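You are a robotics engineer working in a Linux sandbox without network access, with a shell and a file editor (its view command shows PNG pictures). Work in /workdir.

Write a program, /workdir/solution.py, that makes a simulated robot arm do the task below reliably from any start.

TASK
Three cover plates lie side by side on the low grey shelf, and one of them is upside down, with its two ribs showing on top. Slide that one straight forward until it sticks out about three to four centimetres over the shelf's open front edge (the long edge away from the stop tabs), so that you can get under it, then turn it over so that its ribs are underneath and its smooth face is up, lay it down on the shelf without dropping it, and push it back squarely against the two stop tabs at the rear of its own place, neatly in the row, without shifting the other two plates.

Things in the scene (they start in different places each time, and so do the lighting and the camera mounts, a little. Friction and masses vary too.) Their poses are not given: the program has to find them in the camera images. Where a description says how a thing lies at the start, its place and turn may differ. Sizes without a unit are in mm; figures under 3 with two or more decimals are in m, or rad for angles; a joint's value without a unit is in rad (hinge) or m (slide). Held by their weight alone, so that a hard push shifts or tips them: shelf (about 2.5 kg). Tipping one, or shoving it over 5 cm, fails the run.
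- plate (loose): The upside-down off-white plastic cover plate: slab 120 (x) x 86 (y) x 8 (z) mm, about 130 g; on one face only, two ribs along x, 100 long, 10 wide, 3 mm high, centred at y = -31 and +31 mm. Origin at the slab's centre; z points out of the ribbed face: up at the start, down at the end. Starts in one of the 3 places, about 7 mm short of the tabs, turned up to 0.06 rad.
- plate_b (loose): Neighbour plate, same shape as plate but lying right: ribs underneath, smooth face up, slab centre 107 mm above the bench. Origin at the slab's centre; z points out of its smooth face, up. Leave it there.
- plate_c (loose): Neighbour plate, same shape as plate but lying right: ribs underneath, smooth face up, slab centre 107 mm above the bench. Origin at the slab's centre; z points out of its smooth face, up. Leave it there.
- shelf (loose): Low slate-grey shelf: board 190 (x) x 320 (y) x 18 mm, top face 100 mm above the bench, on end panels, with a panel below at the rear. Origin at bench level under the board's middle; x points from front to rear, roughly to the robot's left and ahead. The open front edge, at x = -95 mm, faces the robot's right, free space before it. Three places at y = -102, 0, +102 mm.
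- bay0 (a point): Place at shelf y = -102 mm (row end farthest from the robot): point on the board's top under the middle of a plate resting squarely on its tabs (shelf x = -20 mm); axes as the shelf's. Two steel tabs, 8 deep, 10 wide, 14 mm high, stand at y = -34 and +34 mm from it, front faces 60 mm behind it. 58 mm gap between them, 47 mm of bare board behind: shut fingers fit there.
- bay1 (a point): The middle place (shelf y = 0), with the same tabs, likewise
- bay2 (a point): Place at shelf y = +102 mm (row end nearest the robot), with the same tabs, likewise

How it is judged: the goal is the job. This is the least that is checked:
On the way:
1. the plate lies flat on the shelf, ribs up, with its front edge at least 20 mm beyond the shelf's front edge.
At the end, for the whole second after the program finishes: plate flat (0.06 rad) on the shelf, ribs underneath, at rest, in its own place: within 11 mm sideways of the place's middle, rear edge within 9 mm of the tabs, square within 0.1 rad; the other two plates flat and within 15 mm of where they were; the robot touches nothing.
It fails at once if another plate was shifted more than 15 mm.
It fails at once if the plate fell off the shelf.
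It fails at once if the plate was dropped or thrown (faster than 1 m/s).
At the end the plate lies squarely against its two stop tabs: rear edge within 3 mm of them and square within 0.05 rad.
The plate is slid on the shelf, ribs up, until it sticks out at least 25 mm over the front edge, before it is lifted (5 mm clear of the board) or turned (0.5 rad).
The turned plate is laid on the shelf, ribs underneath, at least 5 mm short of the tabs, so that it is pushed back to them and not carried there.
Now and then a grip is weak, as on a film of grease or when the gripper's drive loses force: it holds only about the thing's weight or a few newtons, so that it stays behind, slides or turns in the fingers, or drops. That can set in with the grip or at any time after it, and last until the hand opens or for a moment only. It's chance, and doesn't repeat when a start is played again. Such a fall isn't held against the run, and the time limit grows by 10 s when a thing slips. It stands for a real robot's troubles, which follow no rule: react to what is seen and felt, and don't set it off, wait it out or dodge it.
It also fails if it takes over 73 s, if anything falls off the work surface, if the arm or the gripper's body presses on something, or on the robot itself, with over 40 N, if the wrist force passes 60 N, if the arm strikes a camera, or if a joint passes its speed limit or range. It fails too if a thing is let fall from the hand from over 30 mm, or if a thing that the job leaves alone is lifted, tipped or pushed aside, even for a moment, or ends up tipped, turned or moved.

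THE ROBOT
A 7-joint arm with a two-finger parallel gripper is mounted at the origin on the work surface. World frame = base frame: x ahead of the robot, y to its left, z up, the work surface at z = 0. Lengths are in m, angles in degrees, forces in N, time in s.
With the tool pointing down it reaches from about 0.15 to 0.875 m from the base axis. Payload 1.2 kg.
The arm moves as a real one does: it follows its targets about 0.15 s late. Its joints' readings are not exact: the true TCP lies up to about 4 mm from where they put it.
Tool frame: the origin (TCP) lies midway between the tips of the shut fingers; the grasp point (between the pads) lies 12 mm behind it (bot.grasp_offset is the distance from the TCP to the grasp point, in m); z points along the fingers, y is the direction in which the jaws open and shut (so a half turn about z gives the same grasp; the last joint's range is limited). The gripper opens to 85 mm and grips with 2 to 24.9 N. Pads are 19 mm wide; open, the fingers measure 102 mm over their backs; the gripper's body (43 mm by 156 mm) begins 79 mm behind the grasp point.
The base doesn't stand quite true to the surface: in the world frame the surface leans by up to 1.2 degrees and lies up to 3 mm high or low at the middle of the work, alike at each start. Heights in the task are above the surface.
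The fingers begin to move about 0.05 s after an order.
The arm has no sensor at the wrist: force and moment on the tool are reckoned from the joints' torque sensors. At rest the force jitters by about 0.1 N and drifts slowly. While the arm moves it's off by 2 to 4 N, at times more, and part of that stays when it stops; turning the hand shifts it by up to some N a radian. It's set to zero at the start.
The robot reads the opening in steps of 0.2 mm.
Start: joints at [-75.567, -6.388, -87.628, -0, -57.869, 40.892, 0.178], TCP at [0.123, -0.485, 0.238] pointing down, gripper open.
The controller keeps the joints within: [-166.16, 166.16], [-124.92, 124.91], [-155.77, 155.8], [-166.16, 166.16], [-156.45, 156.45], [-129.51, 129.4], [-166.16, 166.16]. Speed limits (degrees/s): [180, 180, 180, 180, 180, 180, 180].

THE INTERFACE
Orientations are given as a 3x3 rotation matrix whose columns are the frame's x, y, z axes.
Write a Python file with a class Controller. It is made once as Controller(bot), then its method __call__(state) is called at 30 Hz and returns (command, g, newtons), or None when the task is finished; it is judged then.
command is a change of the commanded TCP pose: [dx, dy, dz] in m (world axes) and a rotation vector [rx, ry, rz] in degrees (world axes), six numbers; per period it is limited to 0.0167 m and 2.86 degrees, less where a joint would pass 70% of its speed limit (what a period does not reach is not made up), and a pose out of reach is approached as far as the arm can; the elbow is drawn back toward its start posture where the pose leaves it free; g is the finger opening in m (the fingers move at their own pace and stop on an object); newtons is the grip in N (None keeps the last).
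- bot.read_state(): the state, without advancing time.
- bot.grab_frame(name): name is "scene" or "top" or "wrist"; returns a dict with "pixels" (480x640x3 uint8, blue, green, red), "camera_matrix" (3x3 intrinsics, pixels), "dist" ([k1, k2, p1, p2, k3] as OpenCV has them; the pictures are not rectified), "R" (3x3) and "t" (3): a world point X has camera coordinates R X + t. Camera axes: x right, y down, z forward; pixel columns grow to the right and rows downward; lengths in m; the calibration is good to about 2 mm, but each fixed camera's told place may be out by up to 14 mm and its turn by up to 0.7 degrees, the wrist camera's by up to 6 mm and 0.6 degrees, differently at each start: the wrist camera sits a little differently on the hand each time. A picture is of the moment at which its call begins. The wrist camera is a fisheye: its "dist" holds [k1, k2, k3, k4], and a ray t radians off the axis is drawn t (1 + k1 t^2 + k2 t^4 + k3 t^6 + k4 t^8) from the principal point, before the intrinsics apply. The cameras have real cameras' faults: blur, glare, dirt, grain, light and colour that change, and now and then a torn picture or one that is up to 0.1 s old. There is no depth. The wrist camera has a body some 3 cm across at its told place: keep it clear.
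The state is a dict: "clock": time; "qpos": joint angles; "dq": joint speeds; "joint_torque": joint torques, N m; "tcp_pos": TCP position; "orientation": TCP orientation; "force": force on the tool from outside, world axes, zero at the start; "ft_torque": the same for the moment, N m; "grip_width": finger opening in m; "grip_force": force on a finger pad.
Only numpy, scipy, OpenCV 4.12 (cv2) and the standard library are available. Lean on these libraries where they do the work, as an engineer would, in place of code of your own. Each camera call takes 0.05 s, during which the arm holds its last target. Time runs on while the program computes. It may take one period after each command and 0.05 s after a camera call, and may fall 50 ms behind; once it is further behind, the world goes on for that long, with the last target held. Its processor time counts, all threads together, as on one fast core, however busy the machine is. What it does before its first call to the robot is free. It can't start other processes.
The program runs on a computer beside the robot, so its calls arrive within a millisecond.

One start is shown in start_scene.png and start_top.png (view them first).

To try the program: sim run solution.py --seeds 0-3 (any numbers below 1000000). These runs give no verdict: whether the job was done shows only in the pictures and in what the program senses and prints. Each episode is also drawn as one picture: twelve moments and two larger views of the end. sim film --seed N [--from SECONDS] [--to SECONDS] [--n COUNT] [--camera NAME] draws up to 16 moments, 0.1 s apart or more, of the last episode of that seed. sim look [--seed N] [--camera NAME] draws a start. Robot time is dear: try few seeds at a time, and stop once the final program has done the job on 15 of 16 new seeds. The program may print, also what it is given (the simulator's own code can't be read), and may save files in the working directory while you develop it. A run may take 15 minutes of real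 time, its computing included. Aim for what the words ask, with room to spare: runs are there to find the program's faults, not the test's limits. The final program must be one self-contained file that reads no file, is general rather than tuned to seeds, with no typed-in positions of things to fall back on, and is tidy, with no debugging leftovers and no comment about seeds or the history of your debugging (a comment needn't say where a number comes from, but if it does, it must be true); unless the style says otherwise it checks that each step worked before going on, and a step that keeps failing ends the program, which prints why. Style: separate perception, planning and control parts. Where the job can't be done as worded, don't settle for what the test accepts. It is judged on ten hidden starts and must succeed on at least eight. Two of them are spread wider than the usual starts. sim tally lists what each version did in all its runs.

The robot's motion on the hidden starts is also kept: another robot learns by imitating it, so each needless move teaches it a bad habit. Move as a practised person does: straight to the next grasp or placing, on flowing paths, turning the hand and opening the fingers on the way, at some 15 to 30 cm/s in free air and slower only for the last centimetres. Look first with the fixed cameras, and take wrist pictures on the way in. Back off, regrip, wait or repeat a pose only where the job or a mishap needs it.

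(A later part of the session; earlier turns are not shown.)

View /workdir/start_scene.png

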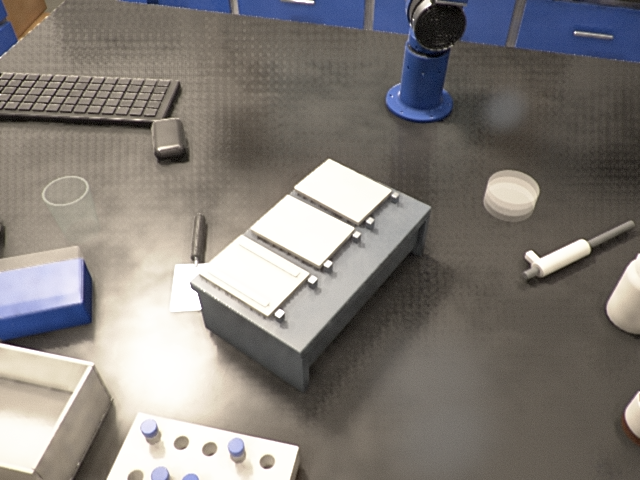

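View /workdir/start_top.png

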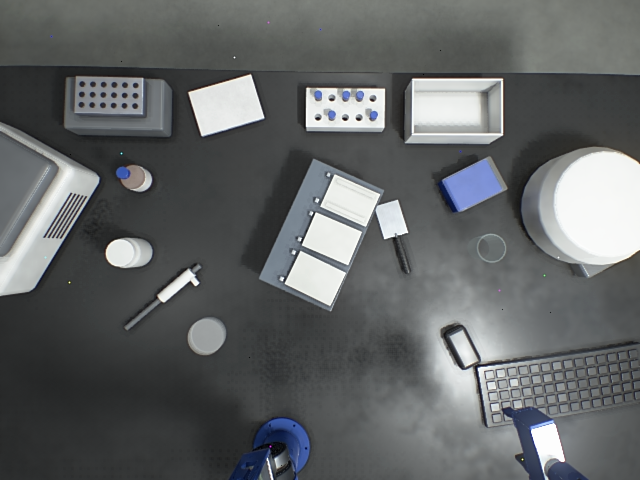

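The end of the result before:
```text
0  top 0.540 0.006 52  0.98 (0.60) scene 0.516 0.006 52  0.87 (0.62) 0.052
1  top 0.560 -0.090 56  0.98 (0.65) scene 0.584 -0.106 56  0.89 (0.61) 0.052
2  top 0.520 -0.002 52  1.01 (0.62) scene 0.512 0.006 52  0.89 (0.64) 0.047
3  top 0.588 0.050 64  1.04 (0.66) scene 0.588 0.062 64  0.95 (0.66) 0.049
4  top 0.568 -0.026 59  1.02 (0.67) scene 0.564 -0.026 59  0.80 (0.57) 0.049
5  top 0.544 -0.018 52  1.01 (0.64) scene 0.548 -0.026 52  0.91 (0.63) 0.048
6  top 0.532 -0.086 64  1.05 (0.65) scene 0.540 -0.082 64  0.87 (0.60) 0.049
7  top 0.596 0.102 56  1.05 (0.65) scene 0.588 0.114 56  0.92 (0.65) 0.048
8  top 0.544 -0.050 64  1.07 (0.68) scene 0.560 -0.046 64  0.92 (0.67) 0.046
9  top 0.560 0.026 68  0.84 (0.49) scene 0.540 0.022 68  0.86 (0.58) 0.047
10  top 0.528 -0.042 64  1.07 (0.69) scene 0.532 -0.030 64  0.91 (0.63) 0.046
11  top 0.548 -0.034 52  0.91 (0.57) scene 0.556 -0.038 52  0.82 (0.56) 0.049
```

```bash
cd /workdir; cat > dev/explore.py <<'E'
import pickle, numpy as np
from scipy.spatial.transform import Rotation as Ro
class Controller:
    def __init__(s, bot): s.bot=bot; s.gen=None; s.log=[]; s.fr=[]; s.g=.085
    def __call__(s, st):
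        s.st=st
        if s.gen is None: s.p=st['tcp_pos'].copy(); s.R=st['orientation'].copy(); s.gen=s.run()
        try: p,R=next(s.gen)
        except StopIteration:
            pickle.dump((s.log,s.fr),open('/workdir/dev/data/ex.pkl','wb')); return None
        c=np.r_[p-s.p,np.degrees(Ro.from_matrix(R@s.R.T).as_rotvec())]; s.p,s.R=p,R
        s.log.append((st,p,R)); return c,s.g,20
    def mv(s,p,R,T):
        p0,R0=s.p,s.R; w=Ro.from_matrix(R@R0.T).as_rotvec(); n=int(T*30)
        for i in range(1,n+1):
            u=i/n; u=u*u*(3-2*u); yield p0+u*(p-p0),Ro.from_rotvec(u*w).as_matrix()@R0
    def wait(s,T): yield from s.mv(s.p,s.R,T)
    def pic(s,*ns):
        for n in ns: s.fr.append((n,s.bot.read_state(),s.bot.grab_frame(n)))
    def run(s):
        S=Ro.from_euler('z',52,degrees=True).as_matrix(); o=np.array([.528,.006,0]); W=lambda x,y,z:o+S@[x,y,z]
        Rd=S@np.array([[0,1,0],[1,0,0],[0,0,-1.]]).T
        Rh=Ro.from_rotvec(S[:,1]*-np.pi/2).as_matrix()@Rd
        yield from s.mv(W(0,-.102,.2),Rd,2.6); yield from s.wait(.4); s.pic('wrist'); s.g=0
        yield from s.mv(W(.07,-.102,.125),Rd,1); yield from s.wait(.6); s.pic('wrist','scene')
        f0=s.st['force'][2]
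        for i in range(120):
            yield s.p-[0,0,.0004],s.R
            if s.st['force'][2]-f0>5: break
        print('touch',s.st['tcp_pos'],s.p)
        yield from s.wait(.4)
        yield from s.mv(W(.07,-.102,.17),Rd,.6); s.g=.04
        yield from s.mv(W(-.14,-.102,.17),Rh,2.2); yield from s.wait(.4); s.pic('wrist','scene','top')
        for k in range(2):
            yield from s.mv(s.p,Ro.from_rotvec(S[:,0]*-np.pi/2).as_matrix()@s.R,1.6); yield from s.wait(.3); s.pic('wrist','scene','top'); print(s.st['qpos'].round(1))
E
sim run dev/explore.py --seeds 0; ls pics
```

```text
seed 0: ran (16.4 s)
  peaks (forces smoothed over 0.04 s; joint_speed as a share of its limit): {'wrist_N': 8.68, 'joint_speed': 0.7}
  printed:
    touch [ 0.65088304 -0.00488     0.10372336] [ 0.6514734  -0.00163672  0.095     ]
    [ -63.    23.5 -107.7   73.6  -61.1   47.9 -133.6]
    [ -48.3    5.  -110.2   81.6   -1.6   95.5 -165.2]
seed 0 drawn, picture: /workdir/pics/film_13_0.png
1 run
film_13_0.png
look_1.png
look_2.png
```

```bash
cd /workdir; cat > dev/a.py <<'E'
import pickle,cv2,numpy as np
np.set_printoptions(precision=2,suppress=True,linewidth=200)
log,fr=pickle.load(open('dev/data/ex.pkl','rb'))
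from scipy.spatial.transform import Rotation as Ro
for i,(s,p,R) in enumerate(log):
    if i%6==0 or 195<i<235: print(i,'%.2f'%s['clock'],s['qpos'].round(0),(s['tcp_pos']-p)*1000,np.degrees(Ro.from_matrix(s['orientation']@R.T).as_rotvec()),s['force'],'%.4f'%s['grip_width'])
ims=[f['pixels'] for n,s,f in fr]; ims+=[ims[0]*0]*(12-len(ims))
cv2.imwrite('dev/m.png',np.vstack([np.hstack(ims[r*3:r*3+3]) for r in range(4)]))
E
python3 dev/a.py; python3 -c "import matplotlib"
```

View /workdir/dev/m.png

View /workdir/pics/film_13_0.png

```text
0 0.00 [-75.  -6. -88.  -0. -58.  41.   0.] [-0.24 -0.21  0.02] [ 0.    0.   -0.02] [0. 0. 0.] 0.0845
6 0.20 [-75.  -6. -88.  -0. -58.  41.   0.] [-10.46  -9.48   1.54] [-0.09 -0.02 -0.89] [-1.65 -0.21 -0.85] 0.0845
12 0.40 [-74.  -8. -89.  -0. -58.  40.   1.] [-23.31 -22.09   5.36] [-0.51 -0.12 -2.17] [-1.12 -0.99  0.15] 0.0845
18 0.60 [-70. -10. -91.   0. -59.  40.   3.] [-31.45 -30.23   6.75] [-0.55 -0.2  -2.76] [-1.26 -1.21 -0.68] 0.0845
24 0.80 [-64. -12. -93.   0. -60.  39.   6.] [-38.31 -36.83   7.49] [-0.54 -0.26 -3.3 ] [-1.13  0.25 -1.01] 0.0845
30 1.00 [-56. -14. -95.   0. -61.  38.  10.] [-43.31 -41.59   8.  ] [-0.52 -0.3  -3.69] [-2.3   0.26 -1.24] 0.0845
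36 1.20 [-47. -14. -95.   0. -61.  38.  15.] [-46.13 -44.1    8.26] [-0.47 -0.35 -3.89] [-0.56  0.51 -1.52] 0.0845
42 1.40 [-38. -13. -95.   0. -60.  38.  20.] [-48.06 -40.33   6.89] [-0.14 -0.09 -3.59] [-2.18  2.18 -1.16] 0.0845
48 1.60 [-29. -11. -94.   0. -59.  38.  24.] [-47.32 -39.46   6.23] [-0.2  -0.16 -3.39] [-1.75  1.61 -2.01] 0.0845
54 1.80 [-21.  -7. -91.  -0. -57.  39.  28.] [-43.69 -36.39   6.08] [-0.24 -0.29 -3.2 ] [-2.35 -1.26 -1.13] 0.0845
60 2.00 [-15.  -2. -87.  -0. -55.  40.  30.] [-38.33 -30.92   5.7 ] [-0.23 -0.3  -2.74] [-4.03  0.71 -2.37] 0.0845
66 2.20 [-10.   2. -83.  -0. -54.  41.  32.] [-30.6  -23.37   5.09] [-0.22 -0.31 -2.1 ] [-4.48  1.65 -1.01] 0.0845
72 2.40 [ -7.   6. -80.  -0. -52.  42.  33.] [-20.5  -13.94   4.31] [-0.22 -0.3  -1.27] [-3.43  0.88 -1.87] 0.0845
78 2.60 [ -6.   8. -77.  -0. -51.  43.  33.] [-6.72 -5.32  4.4 ] [-0.33 -0.45 -0.42] [-2.63  0.15 -1.62] 0.0845
84 2.80 [ -5.   9. -77.  -0. -51.  43.  33.] [-1.57 -3.27  4.54] [-0.4  -0.48 -0.2 ] [-3.55 -0.39 -1.54] 0.0845
90 3.00 [ -5.   9. -77.  -0. -51.  43.  33.] [-1.02 -3.55  4.99] [-0.4  -0.51 -0.19] [-3.06 -0.25 -1.27] 0.0845
96 3.25 [ -5.   9. -77.  -0. -51.  43.  33.] [ -6.02 -10.19  13.69] [-0.41 -0.45 -0.24] [-2.7  -0.75  0.31] 0.0704
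102 3.45 [ -4.  10. -77.  -0. -50.  42.  34.] [ -9.01 -15.97  23.21] [-0.42 -0.65 -0.24] [-4.56  0.06  0.94] 0.0448
108 3.65 [ -3.  12. -77.  -0. -49.  41.  35.] [-10.18 -16.66  24.63] [-0.4  -0.63 -0.17] [-3.72  0.78 -1.17] 0.0187
114 3.85 [ -1.  14. -77.  -0. -48.  40.  37.] [ -8.46 -13.51  19.18] [-0.39 -0.56 -0.14] [-4.38 -1.02  0.41] 0.0008
120 4.05 [ -0.  16. -77.  -0. -47.  40.  38.] [-3.63 -6.31  7.98] [-0.39 -0.49 -0.13] [-3.57  1.43 -1.44] 0.0004
126 4.25 [ -0.  16. -77.  -0. -47.  40.  38.] [-1.88 -3.51  3.4 ] [-0.41 -0.4  -0.16] [-1.97  0.38 -0.41] 0.0004
132 4.45 [ -0.  16. -77.  -0. -47.  40.  38.] [-1.52 -3.5   3.57] [-0.41 -0.43 -0.19] [-2.26  0.13 -1.59] 0.0004
138 4.65 [ -0.  16. -77.  -0. -47.  40.  38.] [-0.77 -3.48  4.84] [-0.41 -0.53 -0.18] [-3.31 -0.22 -0.73] 0.0004
144 4.95 [ -0.  16. -77.  -0. -47.  39.  38.] [-0.24 -3.4   7.07] [-0.41 -0.58 -0.18] [-3.51  0.33 -1.47] 0.0004
150 5.15 [ -0.  17. -77.  -0. -47.  39.  38.] [ 0.84 -3.31  8.73] [-0.41 -0.72 -0.17] [-4.41 -0.61 -0.82] 0.0004
156 5.35 [ -0.  17. -77.  -0. -47.  39.  38.] [ 0.54 -3.29  8.31] [-0.41 -0.68 -0.16] [-3.63  0.59 -0.72] 0.0004
162 5.55 [ -0.  17. -77.  -0. -47.  39.  38.] [-0.29 -3.31  7.16] [-0.41 -0.57 -0.17] [-2.83 -0.11 -0.52] 0.0004
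168 5.75 [ -0.  17. -77.  -0. -47.  39.  38.] [-0.56 -3.29  6.81] [-0.41 -0.54 -0.16] [-2.45 -0.44 -0.36] 0.0004
174 5.95 [ -0.  17. -78.  -0. -46.  39.  38.] [-0.63 -3.29  6.73] [-0.41 -0.53 -0.17] [-2.28 -0.52 -1.19] 0.0004
180 6.15 [ -0.  17. -78.  -0. -46.  38.  38.] [-0.64 -3.29  6.71] [-0.41 -0.53 -0.17] [-2.53  1.1  -1.39] 0.0004
186 6.35 [ -0.  17. -78.  -0. -46.  38.  38.] [-0.64 -3.29  6.7 ] [-0.41 -0.53 -0.16] [-2.19  1.02 -0.93] 0.0004
192 6.55 [ -0.  17. -78.  -0. -46.  38.  38.] [-0.63 -3.29  6.7 ] [-0.41 -0.53 -0.17] [-3.31  0.14 -0.33] 0.0004
196 6.68 [ -0.  17. -78.  -0. -46.  38.  38.] [-0.65 -3.29  6.7 ] [-0.41 -0.53 -0.17] [-3.25  1.29 -0.45] 0.0004
197 6.72 [ -0.  17. -78.  -0. -46.  38.  38.] [-0.65 -3.29  6.69] [-0.41 -0.52 -0.17] [-3.15  1.44 -0.7 ] 0.0004
198 6.75 [ -0.  17. -78.  -0. -46.  38.  38.] [-0.66 -3.28  6.69] [-0.41 -0.52 -0.17] [-3.38  1.39 -0.48] 0.0004
199 6.78 [ -0.  17. -78.  -0. -46.  38.  38.] [-0.65 -3.25  6.7 ] [-0.41 -0.53 -0.17] [-4.24  0.88 -0.65] 0.0004
200 6.82 [ -0.  17. -78.  -0. -46.  38.  38.] [-0.64 -3.23  6.7 ] [-0.4  -0.53 -0.17] [-4.34  1.04 -1.19] 0.0004
201 6.85 [ -0.  17. -78.  -0. -46.  38.  38.] [-0.65 -3.23  6.7 ] [-0.4  -0.52 -0.17] [-3.81  1.25 -1.5 ] 0.0004
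202 6.88 [ -0.  17. -78.  -0. -46.  38.  38.] [-0.64 -3.24  6.7 ] [-0.4  -0.53 -0.17] [-3.66  1.76 -1.03] 0.0004
203 6.92 [ -0.  17. -78.  -0. -46.  38.  38.] [-0.64 -3.23  6.71] [-0.4  -0.53 -0.17] [-4.1   1.55 -0.16] 0.0004
204 6.95 [ -0.  17. -78.  -0. -46.  38.  38.] [-0.64 -3.22  6.7 ] [-0.4  -0.53 -0.16] [-4.27  0.98  0.01] 0.0004
205 6.98 [ -0.  17. -78.  -0. -46.  38.  38.] [-0.64 -3.24  6.71] [-0.4  -0.53 -0.17] [-4.5   1.15 -0.54] 0.0004
206 7.02 [ -0.  17. -78.  -0. -46.  38.  38.] [-0.65 -3.24  6.7 ] [-0.4  -0.52 -0.17] [-4.16  0.61 -1.25] 0.0004
207 7.05 [ -0.  17. -79.  -0. -46.  38.  38.] [-0.66 -3.22  6.8 ] [-0.4  -0.52 -0.17] [-4.21  0.06  1.57] 0.0004
208 7.08 [ -0.  17. -79.  -0. -46.  38.  38.] [-0.65 -3.22  7.25] [-0.4  -0.51 -0.17] [-4.23  0.5   0.31] 0.0004
209 7.12 [ -0.  17. -79.  -0. -46.  38.  38.] [-0.65 -3.22  7.62] [-0.4  -0.5  -0.17] [-4.38  0.73  1.31] 0.0004
210 7.15 [ -0.  17. -79.  -0. -46.  38.  38.] [-0.66 -3.22  7.99] [-0.4  -0.5  -0.17] [-4.53  0.67  2.21] 0.0004
211 7.18 [ -0.  17. -79.  -0. -46.  38.  38.] [-0.64 -3.23  8.37] [-0.4  -0.5  -0.16] [-4.56  0.92  3.39] 0.0004
212 7.22 [ -0.  17. -79.  -0. -46.  38.  38.] [-0.63 -3.22  8.75] [-0.4  -0.51 -0.07] [-4.72  1.26  4.21] 0.0004
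213 7.25 [ -0.  17. -79.  -0. -46.  38.  38.] [-0.59 -3.24  8.72] [-0.41 -0.52  0.14] [-4.45  0.36  4.29] 0.0004
214 7.28 [ -0.  17. -79.  -0. -46.  38.  38.] [-0.58 -3.23  8.7 ] [-0.4  -0.53  0.21] [-4.36  0.88  6.16] 0.0004
215 7.32 [ -0.  17. -79.  -0. -46.  38.  38.] [-0.6  -3.23  8.68] [-0.41 -0.53  0.16] [-4.82  0.06  6.45] 0.0004
216 7.35 [ -0.  17. -79.  -0. -46.  38.  38.] [-0.58 -3.23  8.68] [-0.4  -0.54  0.19] [-4.9   0.17  6.86] 0.0004
217 7.38 [ -0.  17. -79.  -0. -46.  38.  38.] [-0.59 -3.24  8.68] [-0.41 -0.54  0.22] [-4.93 -0.1   7.01] 0.0004
218 7.42 [ -0.  17. -79.  -0. -46.  38.  38.] [-0.58 -3.23  8.68] [-0.4  -0.54  0.22] [-5.2   0.03  6.97] 0.0004
219 7.45 [ -0.  17. -79.  -0. -46.  38.  38.] [-0.58 -3.25  8.67] [-0.41 -0.54  0.22] [-4.98 -0.13  7.13] 0.0004
220 7.48 [ -0.  17. -79.  -0. -46.  38.  38.] [-0.59 -3.24  8.67] [-0.41 -0.54  0.22] [-4.99  0.03  7.1 ] 0.0004
221 7.52 [ -0.  17. -79.  -0. -46.  38.  38.] [-0.59 -3.24  8.67] [-0.41 -0.54  0.23] [-4.99  0.05  7.18] 0.0004
222 7.55 [ -0.  17. -79.  -0. -46.  38.  38.] [-0.58 -3.23  8.68] [-0.4  -0.54  0.23] [-5.05  0.2   7.32] 0.0004
223 7.58 [ -0.  17. -79.  -0. -46.  38.  38.] [-0.57 -3.24  8.68] [-0.41 -0.54  0.24] [-4.91  0.17  7.26] 0.0004
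224 7.62 [ -0.  17. -79.  -0. -46.  38.  38.] [-0.58 -3.25  8.67] [-0.41 -0.54  0.24] [-4.99  0.25  7.33] 0.0004
225 7.65 [ -0.  17. -79.  -0. -46.  38.  38.] [-0.58 -3.23  8.01] [-0.4  -0.54  0.24] [-4.93  0.14  7.3 ] 0.0004
226 7.68 [ -0.  17. -79.  -0. -46.  38.  38.] [-0.58 -3.25  6.11] [-0.41 -0.54  0.24] [-5.01  0.22  7.29] 0.0004
227 7.72 [ -0.  17. -79.  -0. -46.  38.  38.] [-0.57 -3.24  3.12] [-0.41 -0.54  0.24] [-4.79  0.31  7.22] 0.0004
228 7.75 [ -0.  17. -79.  -0. -46.  38.  38.] [-0.58 -3.23 -0.79] [-0.4  -0.54  0.24] [-4.95  0.29  7.09] 0.0004
229 7.78 [ -0.  17. -79.  -0. -46.  38.  38.] [-0.58 -3.23 -5.47] [-0.41 -0.54  0.24] [-4.73  0.4   6.77] 0.0004
230 7.82 [ -0.  17. -79.  -0. -46.  38.  38.] [ -0.59  -3.23 -10.74] [-0.41 -0.53  0.23] [-3.84 -0.01  5.79] 0.0004
231 7.85 [ -0.  17. -78.  -0. -46.  38.  38.] [ -0.61  -3.22 -16.41] [-0.4 -0.5  0.1] [-2.44  0.22  2.1 ] 0.0004
232 7.88 [ -0.  17. -78.  -0. -46.  38.  38.] [ -0.87  -3.22 -22.24] [-0.4  -0.46 -0.08] [-2.51  0.34 -0.81] 0.0004
233 7.92 [ -0.  17. -78.  -0. -46.  38.  38.] [ -2.64  -3.21 -27.27] [-0.4  -0.13 -0.18] [-1.89  1.4  -2.62] 0.0004
234 7.95 [ -0.  17. -78.  -0. -47.  38.  38.] [ -4.9   -3.22 -30.72] [-0.4  0.3 -0.2] [-4.48  0.13 -1.58] 0.0004
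240 8.15 [ -0.  16. -75.  -0. -48.  41.  38.] [ -0.77  -3.27 -21.87] [-0.41 -0.38 -0.21] [-3.35 -0.52 -0.96] 0.0004
246 8.35 [ -0.  15. -73.  -0. -48.  42.  38.] [ 1.77 -1.35  1.79] [-1.13 -0.16 -0.17] [-3.1  -1.33 -0.23] 0.0033
252 8.55 [ -1.  14. -74.   1. -48.  41.  37.] [7.11 5.42 6.91] [-3.36  1.49 -0.04] [-2.54  1.81 -0.82] 0.0274
258 8.75 [ -5.  11. -78.   5. -48.  39.  33.] [7.85 9.72 5.94] [-5.39  3.65  0.09] [-1.72  1.65 -1.52] 0.0398
264 8.95 [-11.   6. -84.  13. -48.  34.  26.] [ 9.86 10.92  5.61] [-7.25  4.95  0.31] [-4.75 -1.27 -0.27] 0.0400
270 9.15 [-20.   2. -91.  24. -48.  31.  15.] [11.57 13.23  5.21] [-8.27  5.78  0.29] [-2.32  1.84  0.59] 0.0400
276 9.35 [-30.  -0. -98.  37. -49.  29.   1.] [11.94 14.44  4.06] [-8.79  6.29  0.22] [-1.28  0.46 -0.96] 0.0400
282 9.55 [ -41.    0. -104.   49.  -51.   31.  -13.] [13.24 12.71  4.5 ] [-9.1   6.09 -0.23] [-4.43  0.6   0.67] 0.0400
288 9.75 [ -49.    4. -107.   58.  -53.   34.  -24.] [13.66  8.86  3.07] [-8.79  5.73 -0.74] [-3.74 -1.4   0.68] 0.0400
294 9.95 [ -56.    9. -109.   65.  -56.   39.  -33.] [10.85  3.02  1.62] [-7.66  5.08 -1.25] [-3.8  -1.49  0.6 ] 0.0400
300 10.15 [ -60.   15. -109.   69.  -58.   43.  -39.] [ 7.87 -0.22  0.88] [-5.9   3.89 -1.37] [-2.33 -0.21  2.16] 0.0400
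306 10.35 [ -62.   20. -109.   72.  -59.   46.  -42.] [ 2.83 -3.26 -1.18] [-3.36  2.37 -1.42] [-4.51 -1.28  1.62] 0.0400
312 10.55 [ -63.   22. -109.   73.  -60.   47.  -43.] [-0.61 -5.5   2.  ] [-0.76  0.59 -1.11] [-4.45 -0.2   1.28] 0.0400
318 10.75 [ -63.   23. -108.   73.  -61.   47.  -44.] [-0.07 -2.06  4.08] [-0.14  0.17 -0.55] [-4.75 -1.08  1.75] 0.0400
324 11.10 [ -63.   23. -108.   73.  -61.   47.  -44.] [-0.28 -2.06  4.58] [ 1.13  1.47 -0.52] [-4.54 -1.15  0.32] 0.0400
330 11.30 [ -63.   23. -108.   73.  -61.   47.  -47.] [-0.54 -2.94  4.62] [ 4.35  5.45 -0.62] [-5.52 -0.71  0.7 ] 0.0400
336 11.50 [ -63.   23. -108.   73.  -61.   47.  -56.] [-0.45 -3.25  4.45] [ 6.99  8.69 -0.66] [-4.5  -0.34  0.31] 0.0400
342 11.70 [ -63.   23. -108.   74.  -61.   47.  -70.] [-0.68 -3.16  4.68] [ 8.67 10.52 -0.57] [-3.35 -0.47 -0.59] 0.0400
348 11.90 [ -63.   23. -108.   74.  -61.   47.  -86.] [-0.8  -3.58  4.72] [ 9.2  10.97 -0.48] [-2.02 -0.92 -1.81] 0.0400
354 12.10 [ -63.   23. -108.   74.  -61.   48. -102.] [-0.96 -4.09  4.71] [ 8.59 10.03 -0.38] [-3.87 -1.12 -2.17] 0.0400
360 12.30 [ -63.   23. -108.   74.  -61.   48. -117.] [-0.94 -4.33  4.8 ] [ 6.85  7.7  -0.27] [-3.62 -0.46 -3.75] 0.0400
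366 12.50 [ -63.   23. -108.   74.  -61.   48. -128.] [-0.77 -4.52  4.94] [ 3.97  3.97 -0.21] [-0.4  -1.14 -3.34] 0.0400
372 12.70 [ -63.   23. -108.   74.  -61.   48. -133.] [-0.64 -4.76  5.04] [ 1.15  0.32 -0.19] [-2.19 -1.39 -4.2 ] 0.0400
378 12.90 [ -63.   23. -108.   74.  -61.   48. -134.] [-0.69 -4.04  4.92] [ 0.75 -0.17 -0.09] [-1.57 -1.65 -3.7 ] 0.0400
384 13.25 [ -63.   24. -108.   73.  -61.   48. -134.] [-0.62 -3.27  4.72] [3.36 3.22 0.04] [-2.47 -2.82 -4.46] 0.0400
390 13.45 [ -63.   24. -108.   73.  -61.   48. -140.] [-0.55 -3.24  4.67] [6.45 7.22 0.13] [-3.66 -1.09 -3.62] 0.0400
396 13.65 [ -63.   24. -107.   73.  -61.   48. -152.] [-0.57 -3.03  4.81] [8.48 9.88 0.28] [-2.4  -3.96 -5.87] 0.0400
402 13.85 [ -62.   22. -109.   74.  -54.   54. -163.] [ 1.88 -8.66  2.05] [11.45 13.87  0.07] [-3.13 -2.76 -1.57] 0.0400
408 14.05 [ -57.   19. -112.   77.  -32.   73. -165.] [15.45 -8.78 -0.93] [19.12 24.26  0.49] [-1.07 -2.42 -4.43] 0.0400
414 14.25 [ -51.   15. -113.   81.   -9.   91. -165.] [ 25.42 -12.3   18.25] [25.   33.49  0.35] [ 1.36 -2.94 -4.97] 0.0400
420 14.45 [ -49.   10. -112.   82.   -3.   95. -165.] [ 35.93 -14.86  71.99] [25.25 36.69 -0.45] [-0.81 -3.89 -4.01] 0.0400
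426 14.65 [ -48.    6. -111.   82.   -2.   96. -165.] [ 42.68 -15.77 111.58] [23.01 35.77 -1.36] [ 0.71 -3.43 -5.57] 0.0400
432 14.85 [ -48.    5. -110.   82.   -2.   96. -165.] [ 44.15 -16.13 122.52] [21.93 34.91 -1.74] [ 0.35 -4.77 -4.28] 0.0400
Traceback (most recent call last):
  File "<string>", line 1, in <module>
    import matplotlib
ModuleNotFoundError: No module named 'matplotlib'
```

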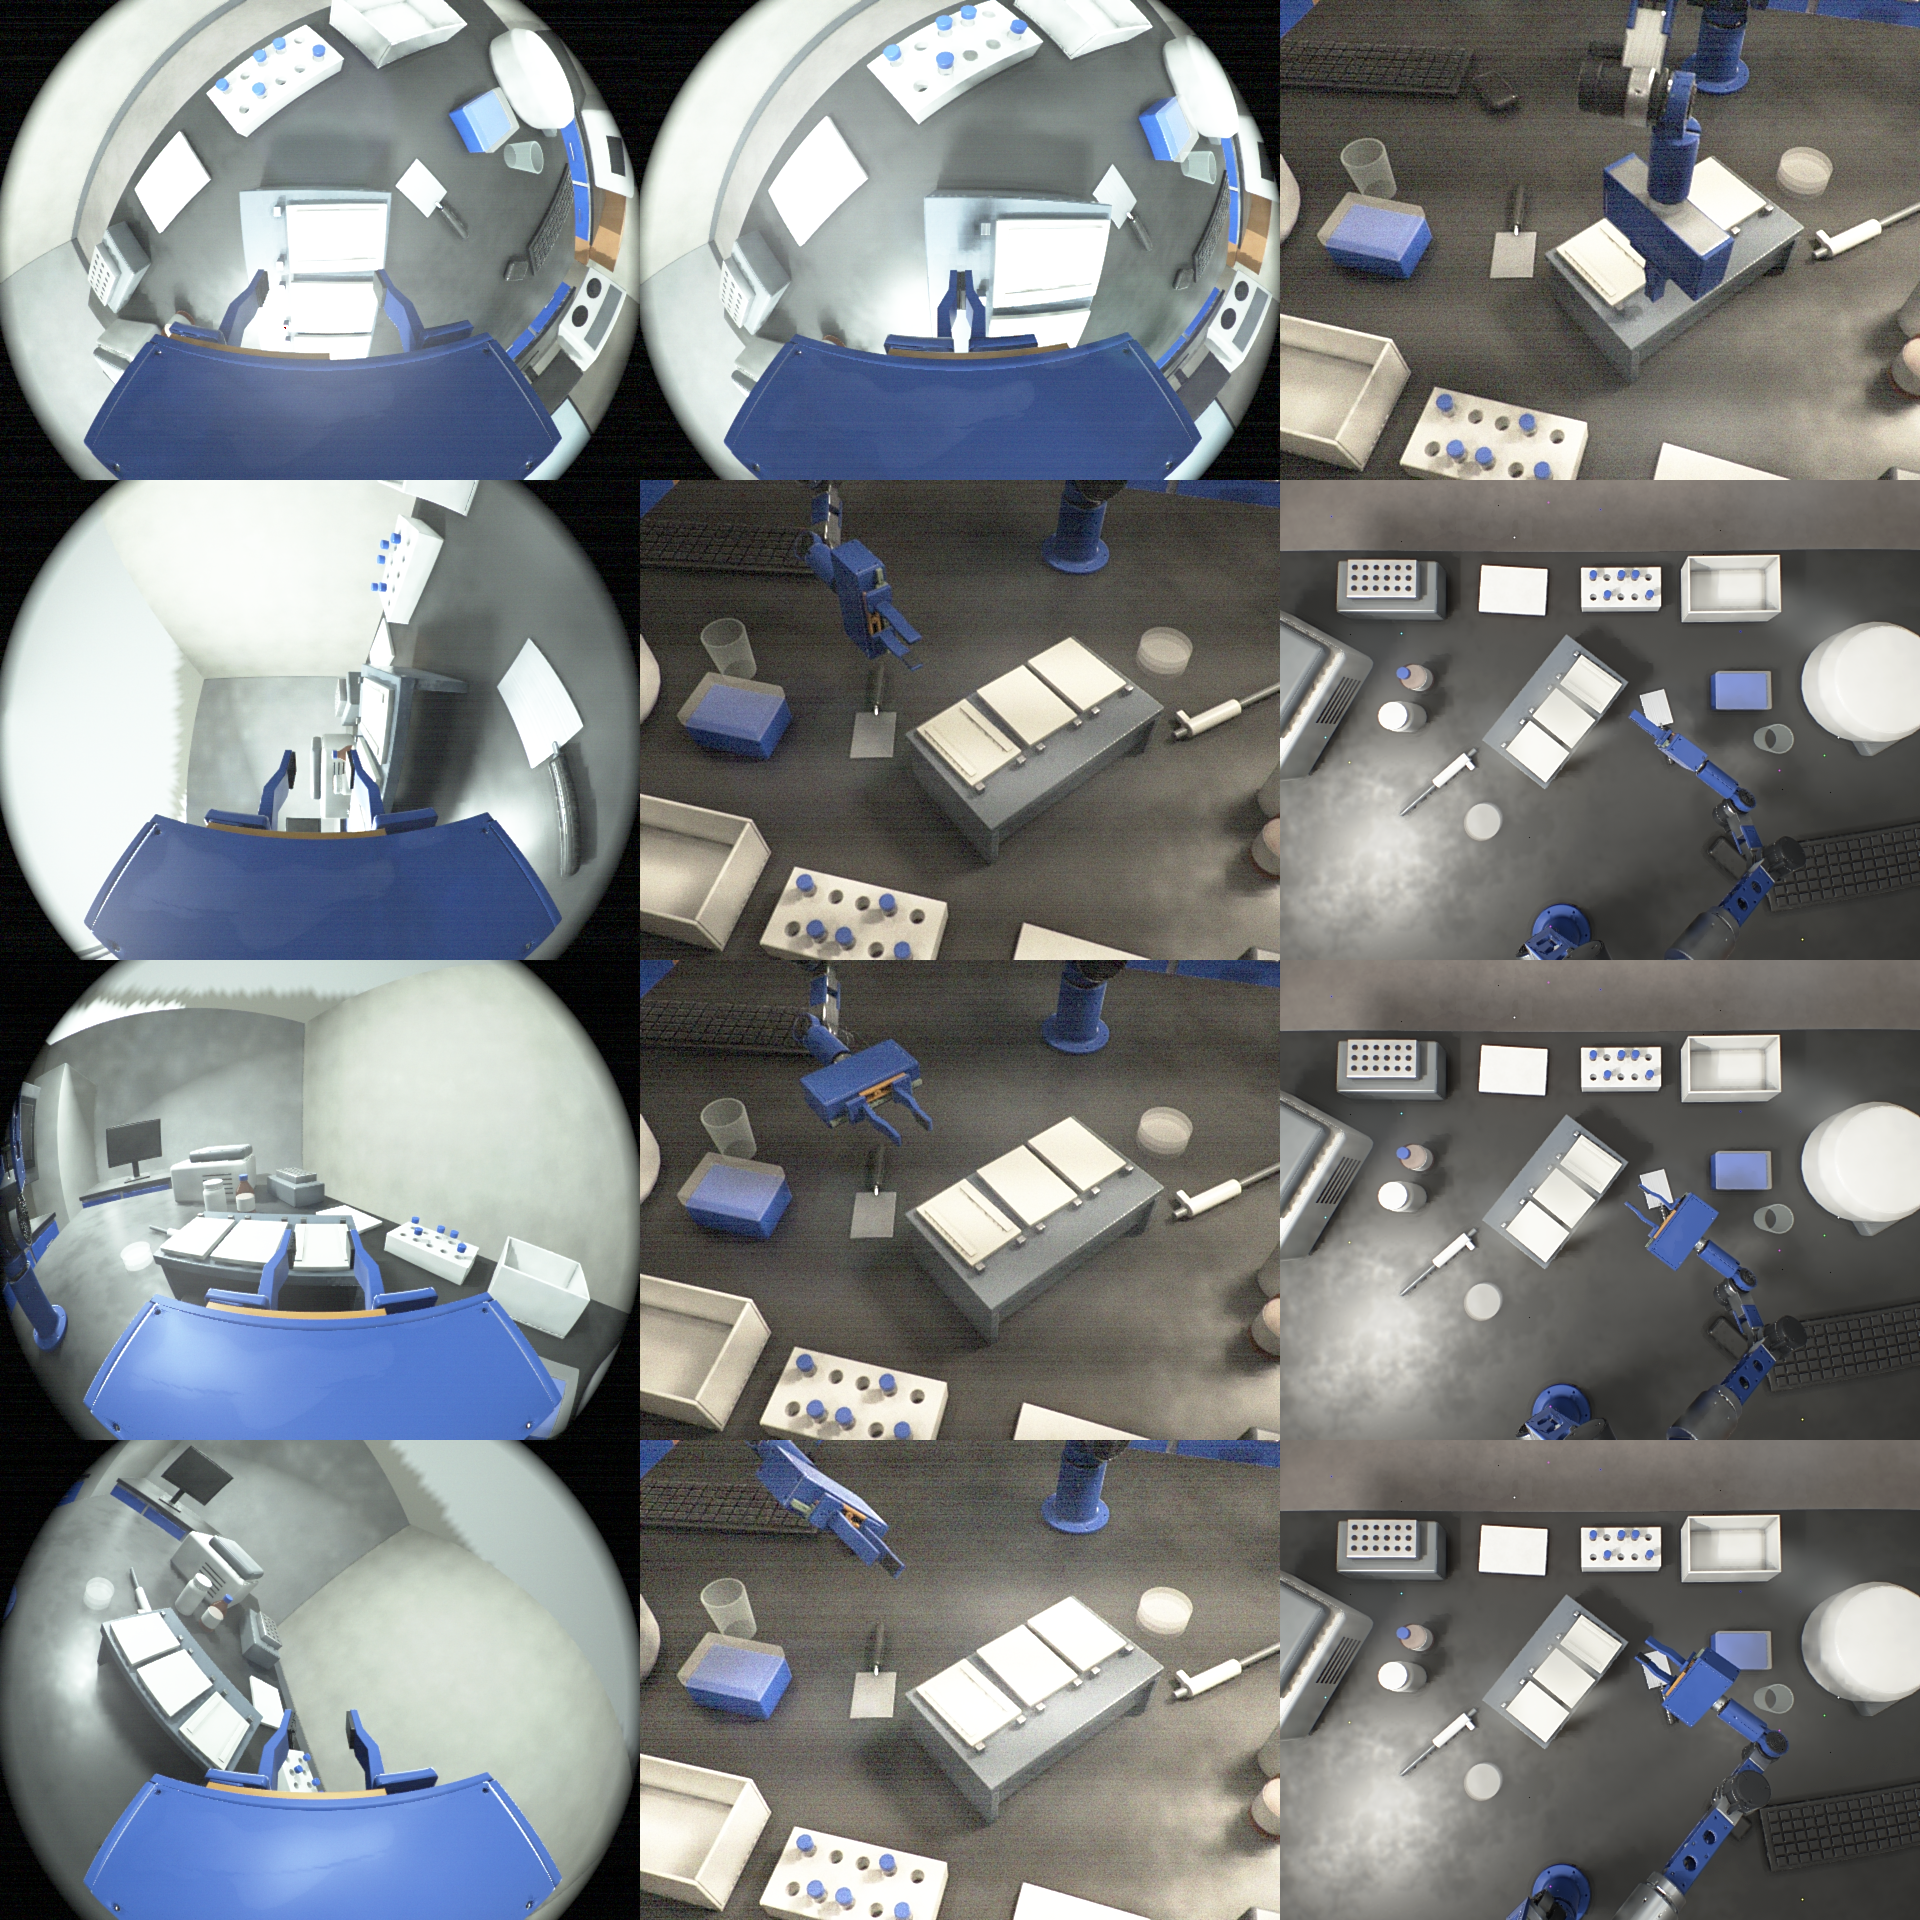

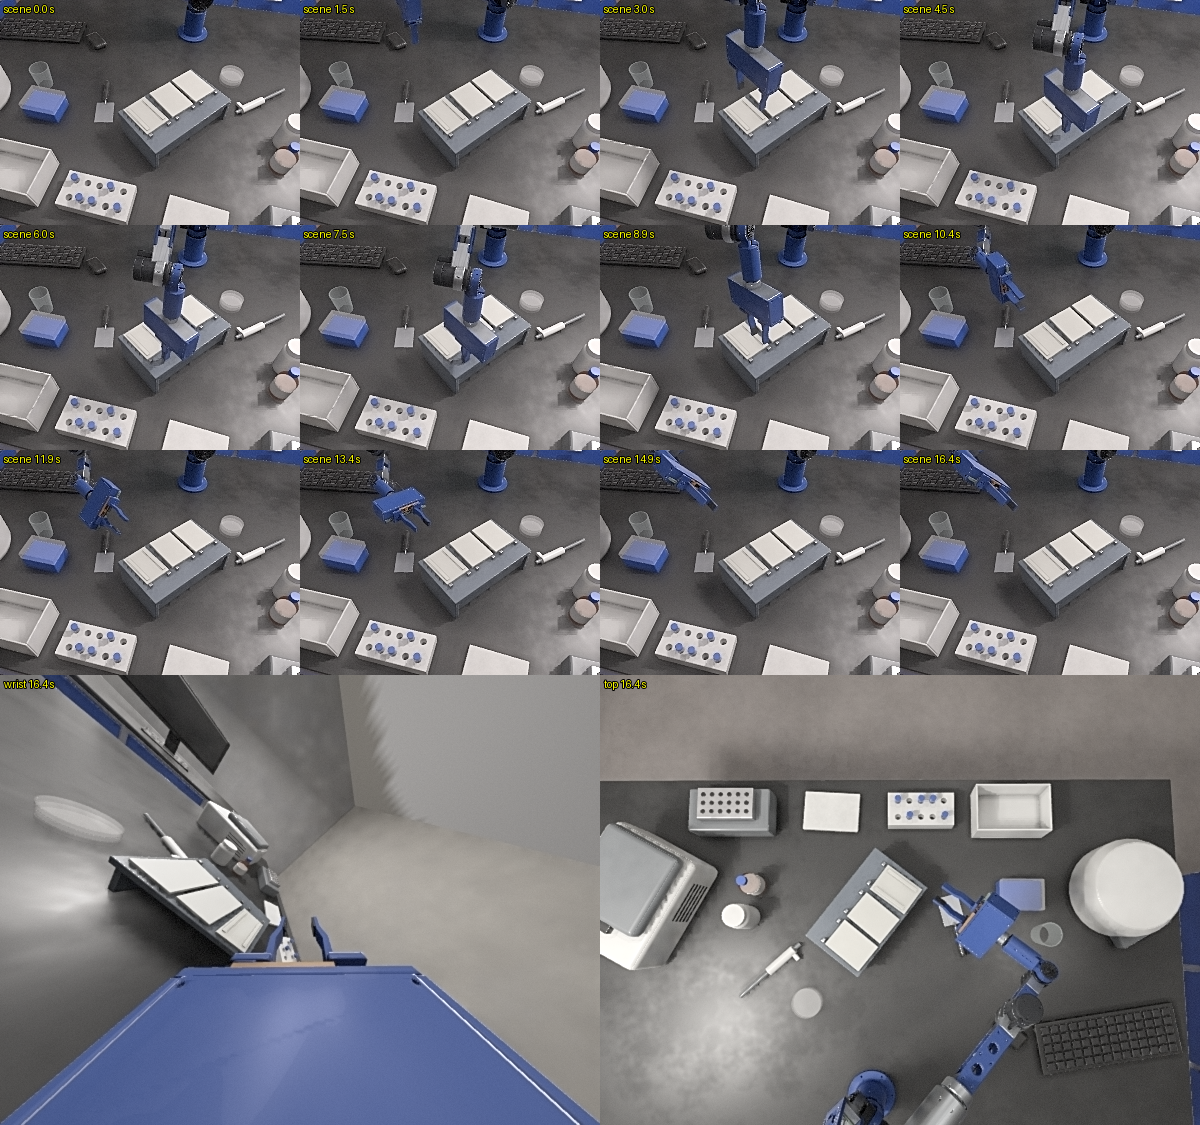

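```bash
cd /workdir; cat > dev/kin.py <<'E'
import pickle,numpy as np
from scipy.spatial.transform import Rotation as Ro
from scipy.optimize import least_squares
np.set_printoptions(precision=4,suppress=True,linewidth=200)
log,fr=pickle.load(open('dev/data/ex.pkl','rb'))
for s,p,R in log[:8]: print(s['clock'],s['qpos'],s['tcp_pos'])
Q=np.radians([s['qpos'] for s,_,_ in log[::3]]);P=np.array([s['tcp_pos'] for s,_,_ in log[::3]]);RR=np.array([s['orientation'] for s,_,_ in log[::3]])
def fk(x,Q):
    R=np.tile(np.eye(3),(len(Q),1,1));p=np.zeros((len(Q),3))
    for j in range(7):
        w=x[6*j:6*j+3];w=w/np.linalg.norm(w);c=x[6*j+3:6*j+6]
        Rj=Ro.from_rotvec(Q[:,j:j+1]*w).as_matrix();p=p+np.einsum('nij,nj->ni',R,c-Rj@c);R=R@Rj
    return p+R@x[42:45],R@Ro.from_rotvec(x[45:48]).as_matrix()
def res(x):
    p,R=fk(x,Q);return np.r_[(p-P).ravel(),.3*Ro.from_matrix(R@RR.transpose(0,2,1)).as_rotvec().ravel(),1e-5*(x-x0)]
best=None
import itertools
for s4,s7,a in itertools.product((1,-1),(1,-1),(0,np.pi)):
    x0=np.r_[0,0,1,0,0,0, 0,1,0,0,0,.2, 0,-1,0,0,0,.6, 0,0,s4,0,0,.8, 0,-1,0,0,0,.95, 0,1,0,0,0,1.05, 0,0,s7,0,0,1.1, 0,0,1.3,0,0,a].astype(float)
    r=least_squares(res,x0,max_nfev=40);print(s4,s7,a,r.cost)
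    if best is None or r.cost<best.cost:best=r
print(best.x.reshape(-1,6),np.abs(best.fun).max());np.save('dev/kin.npy',best.x)
E
python3 dev/kin.py
```

```text
0.0 [-75.3993  -6.1786 -87.8797  -0.0014 -58.1989  40.762    0.1756] [ 0.1238 -0.4813  0.2338]
0.0333 [-75.3966  -6.1766 -87.881    0.0015 -58.201   40.7545   0.1747] [ 0.1238 -0.4813  0.2338]
0.0667 [-75.3923  -6.1794 -87.8796   0.0073 -58.2004  40.7552   0.1732] [ 0.1239 -0.4813  0.2338]
0.1 [-75.396   -6.178  -87.8807  -0.0026 -58.1971  40.7518   0.1749] [ 0.1238 -0.4814  0.2338]
0.1333 [-75.391   -6.1791 -87.8826   0.001  -58.2037  40.7551   0.1792] [ 0.1239 -0.4813  0.2338]
0.1667 [-75.3695  -6.2057 -87.8851   0.0015 -58.2011  40.7521   0.2194] [ 0.1241 -0.4813  0.234 ]
0.2 [-75.333   -6.2828 -87.8944  -0.0015 -58.192   40.7493   0.2764] [ 0.1243 -0.4812  0.2346]
0.2333 [-75.2821  -6.407  -87.9384  -0.0016 -58.1863  40.7372   0.3556] [ 0.1247 -0.4809  0.2353]
1 1 0 2.4518545788614327e-12
1 1 3.141592653589793 4.959320727773096e-10
1 -1 0 5.644608377234712
1 -1 3.141592653589793 4.039580408791338
-1 1 0 0.0010979390121229667
-1 1 3.141592653589793 1.2751725250428625e-05
-1 -1 0 4.028650610408386
-1 -1 3.141592653589793 4.187987774939696e-08
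[[-0.      0.      1.      0.      0.     -0.    ]
 [-0.      1.     -0.      0.     -0.      0.2065]
 [ 0.     -1.      0.      0.     -0.      0.5737]
 [-0.      0.      1.      0.      0.0017  0.8   ]
 [-0.     -1.      0.      0.     -0.      1.032 ]
 [ 0.      1.     -0.      0.     -0.      1.1663]
 [-0.      0.      1.      0.     -0.0015  1.1   ]
 [ 0.     -0.0015  1.4675 -0.     -0.      0.    ]] 1.6748999963824464e-06
```

```bash
cd /workdir; cat > dev/b.py <<'E'
import pickle,cv2,numpy as np
np.set_printoptions(precision=3,suppress=True,linewidth=200)
def ray(f,uv):
    x=cv2.undistortPoints(np.array([[uv]],float),f['camera_matrix'],f['dist'])[0,0];d=f['R'].T@[*x,1];return -f['R'].T@f['t'],d/np.linalg.norm(d)
def tri(d,a,b):
    A=0;B=0
    for o,r in(ray(d['top'][0],a),ray(d['scene'][0],b)):
        M=np.eye(3)-np.outer(r,r);A=A+M;B=B+M@o
    return np.linalg.solve(A,B)
T=lambda x,y:(160+x%480/1.2,60+y%384/1.2); S=lambda x,y:(50+x%480,70+y%380)
for s,a,b,n in[(0,(407,238),(32,83),'beaker top'),(0,(392,238),(48,116),'beaker bot'),(8,(408,1008),(25,872),'beaker top'),(1,(899,240),(480,90),'beaker'),(0,(334,204),(100,165),'box corner'),(10,(1370,1014),(983,818),'beaker')]:
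    d=pickle.load(open('dev/data/s%d.pkl'%s,'rb'));print(s,n,tri(d,T(*a),S(*b)))
log,fr=pickle.load(open('dev/data/ex.pkl','rb'))
ims=[fr[0][2]['pixels'][170:370,190:450],fr[1][2]['pixels'][170:370,240:500],fr[3][2]['pixels'][170:370,200:460],fr[6][2]['pixels'][170:370,150:410]]
ims=[cv2.resize(i,None,fx=3.5,fy=3.5,interpolation=cv2.INTER_CUBIC) for i in ims]
cv2.imwrite('dev/m.png',np.vstack([np.hstack(ims[:2]),np.hstack(ims[2:])]))
for n,s,f in fr:
    if n=='wrist': print(s['orientation'].T@(-f['R'].T@f['t']-s['tcp_pos'])*1000,(f['R']@s['orientation']).ravel())
E
python3 dev/b.py
```

View /workdir/dev/m.png

```text
0 beaker top [ 0.471 -0.507  0.101]
0 beaker bot [ 0.471 -0.503  0.028]
8 beaker top [ 0.473 -0.551  0.058]
1 beaker [ 0.452 -0.535  0.056]
0 box corner [ 0.541 -0.386  0.018]
10 beaker [ 0.438 -0.538  0.069]
[ -81.192   -2.842 -150.139] [-0.001 -1.    -0.001  0.955 -0.001 -0.297  0.297 -0.001  0.955]
[ -81.2     -2.852 -150.13 ] [-0.001 -1.    -0.001  0.955 -0.001 -0.297  0.297 -0.001  0.955]
[ -81.197   -2.845 -150.133] [-0.001 -1.    -0.001  0.955 -0.001 -0.297  0.297 -0.001  0.955]
[ -81.191   -2.847 -150.13 ] [-0.001 -1.    -0.001  0.955 -0.001 -0.297  0.297 -0.001  0.955]
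[ -81.203   -2.849 -150.133] [-0.001 -1.    -0.001  0.955 -0.001 -0.297  0.297 -0.001  0.955]
```

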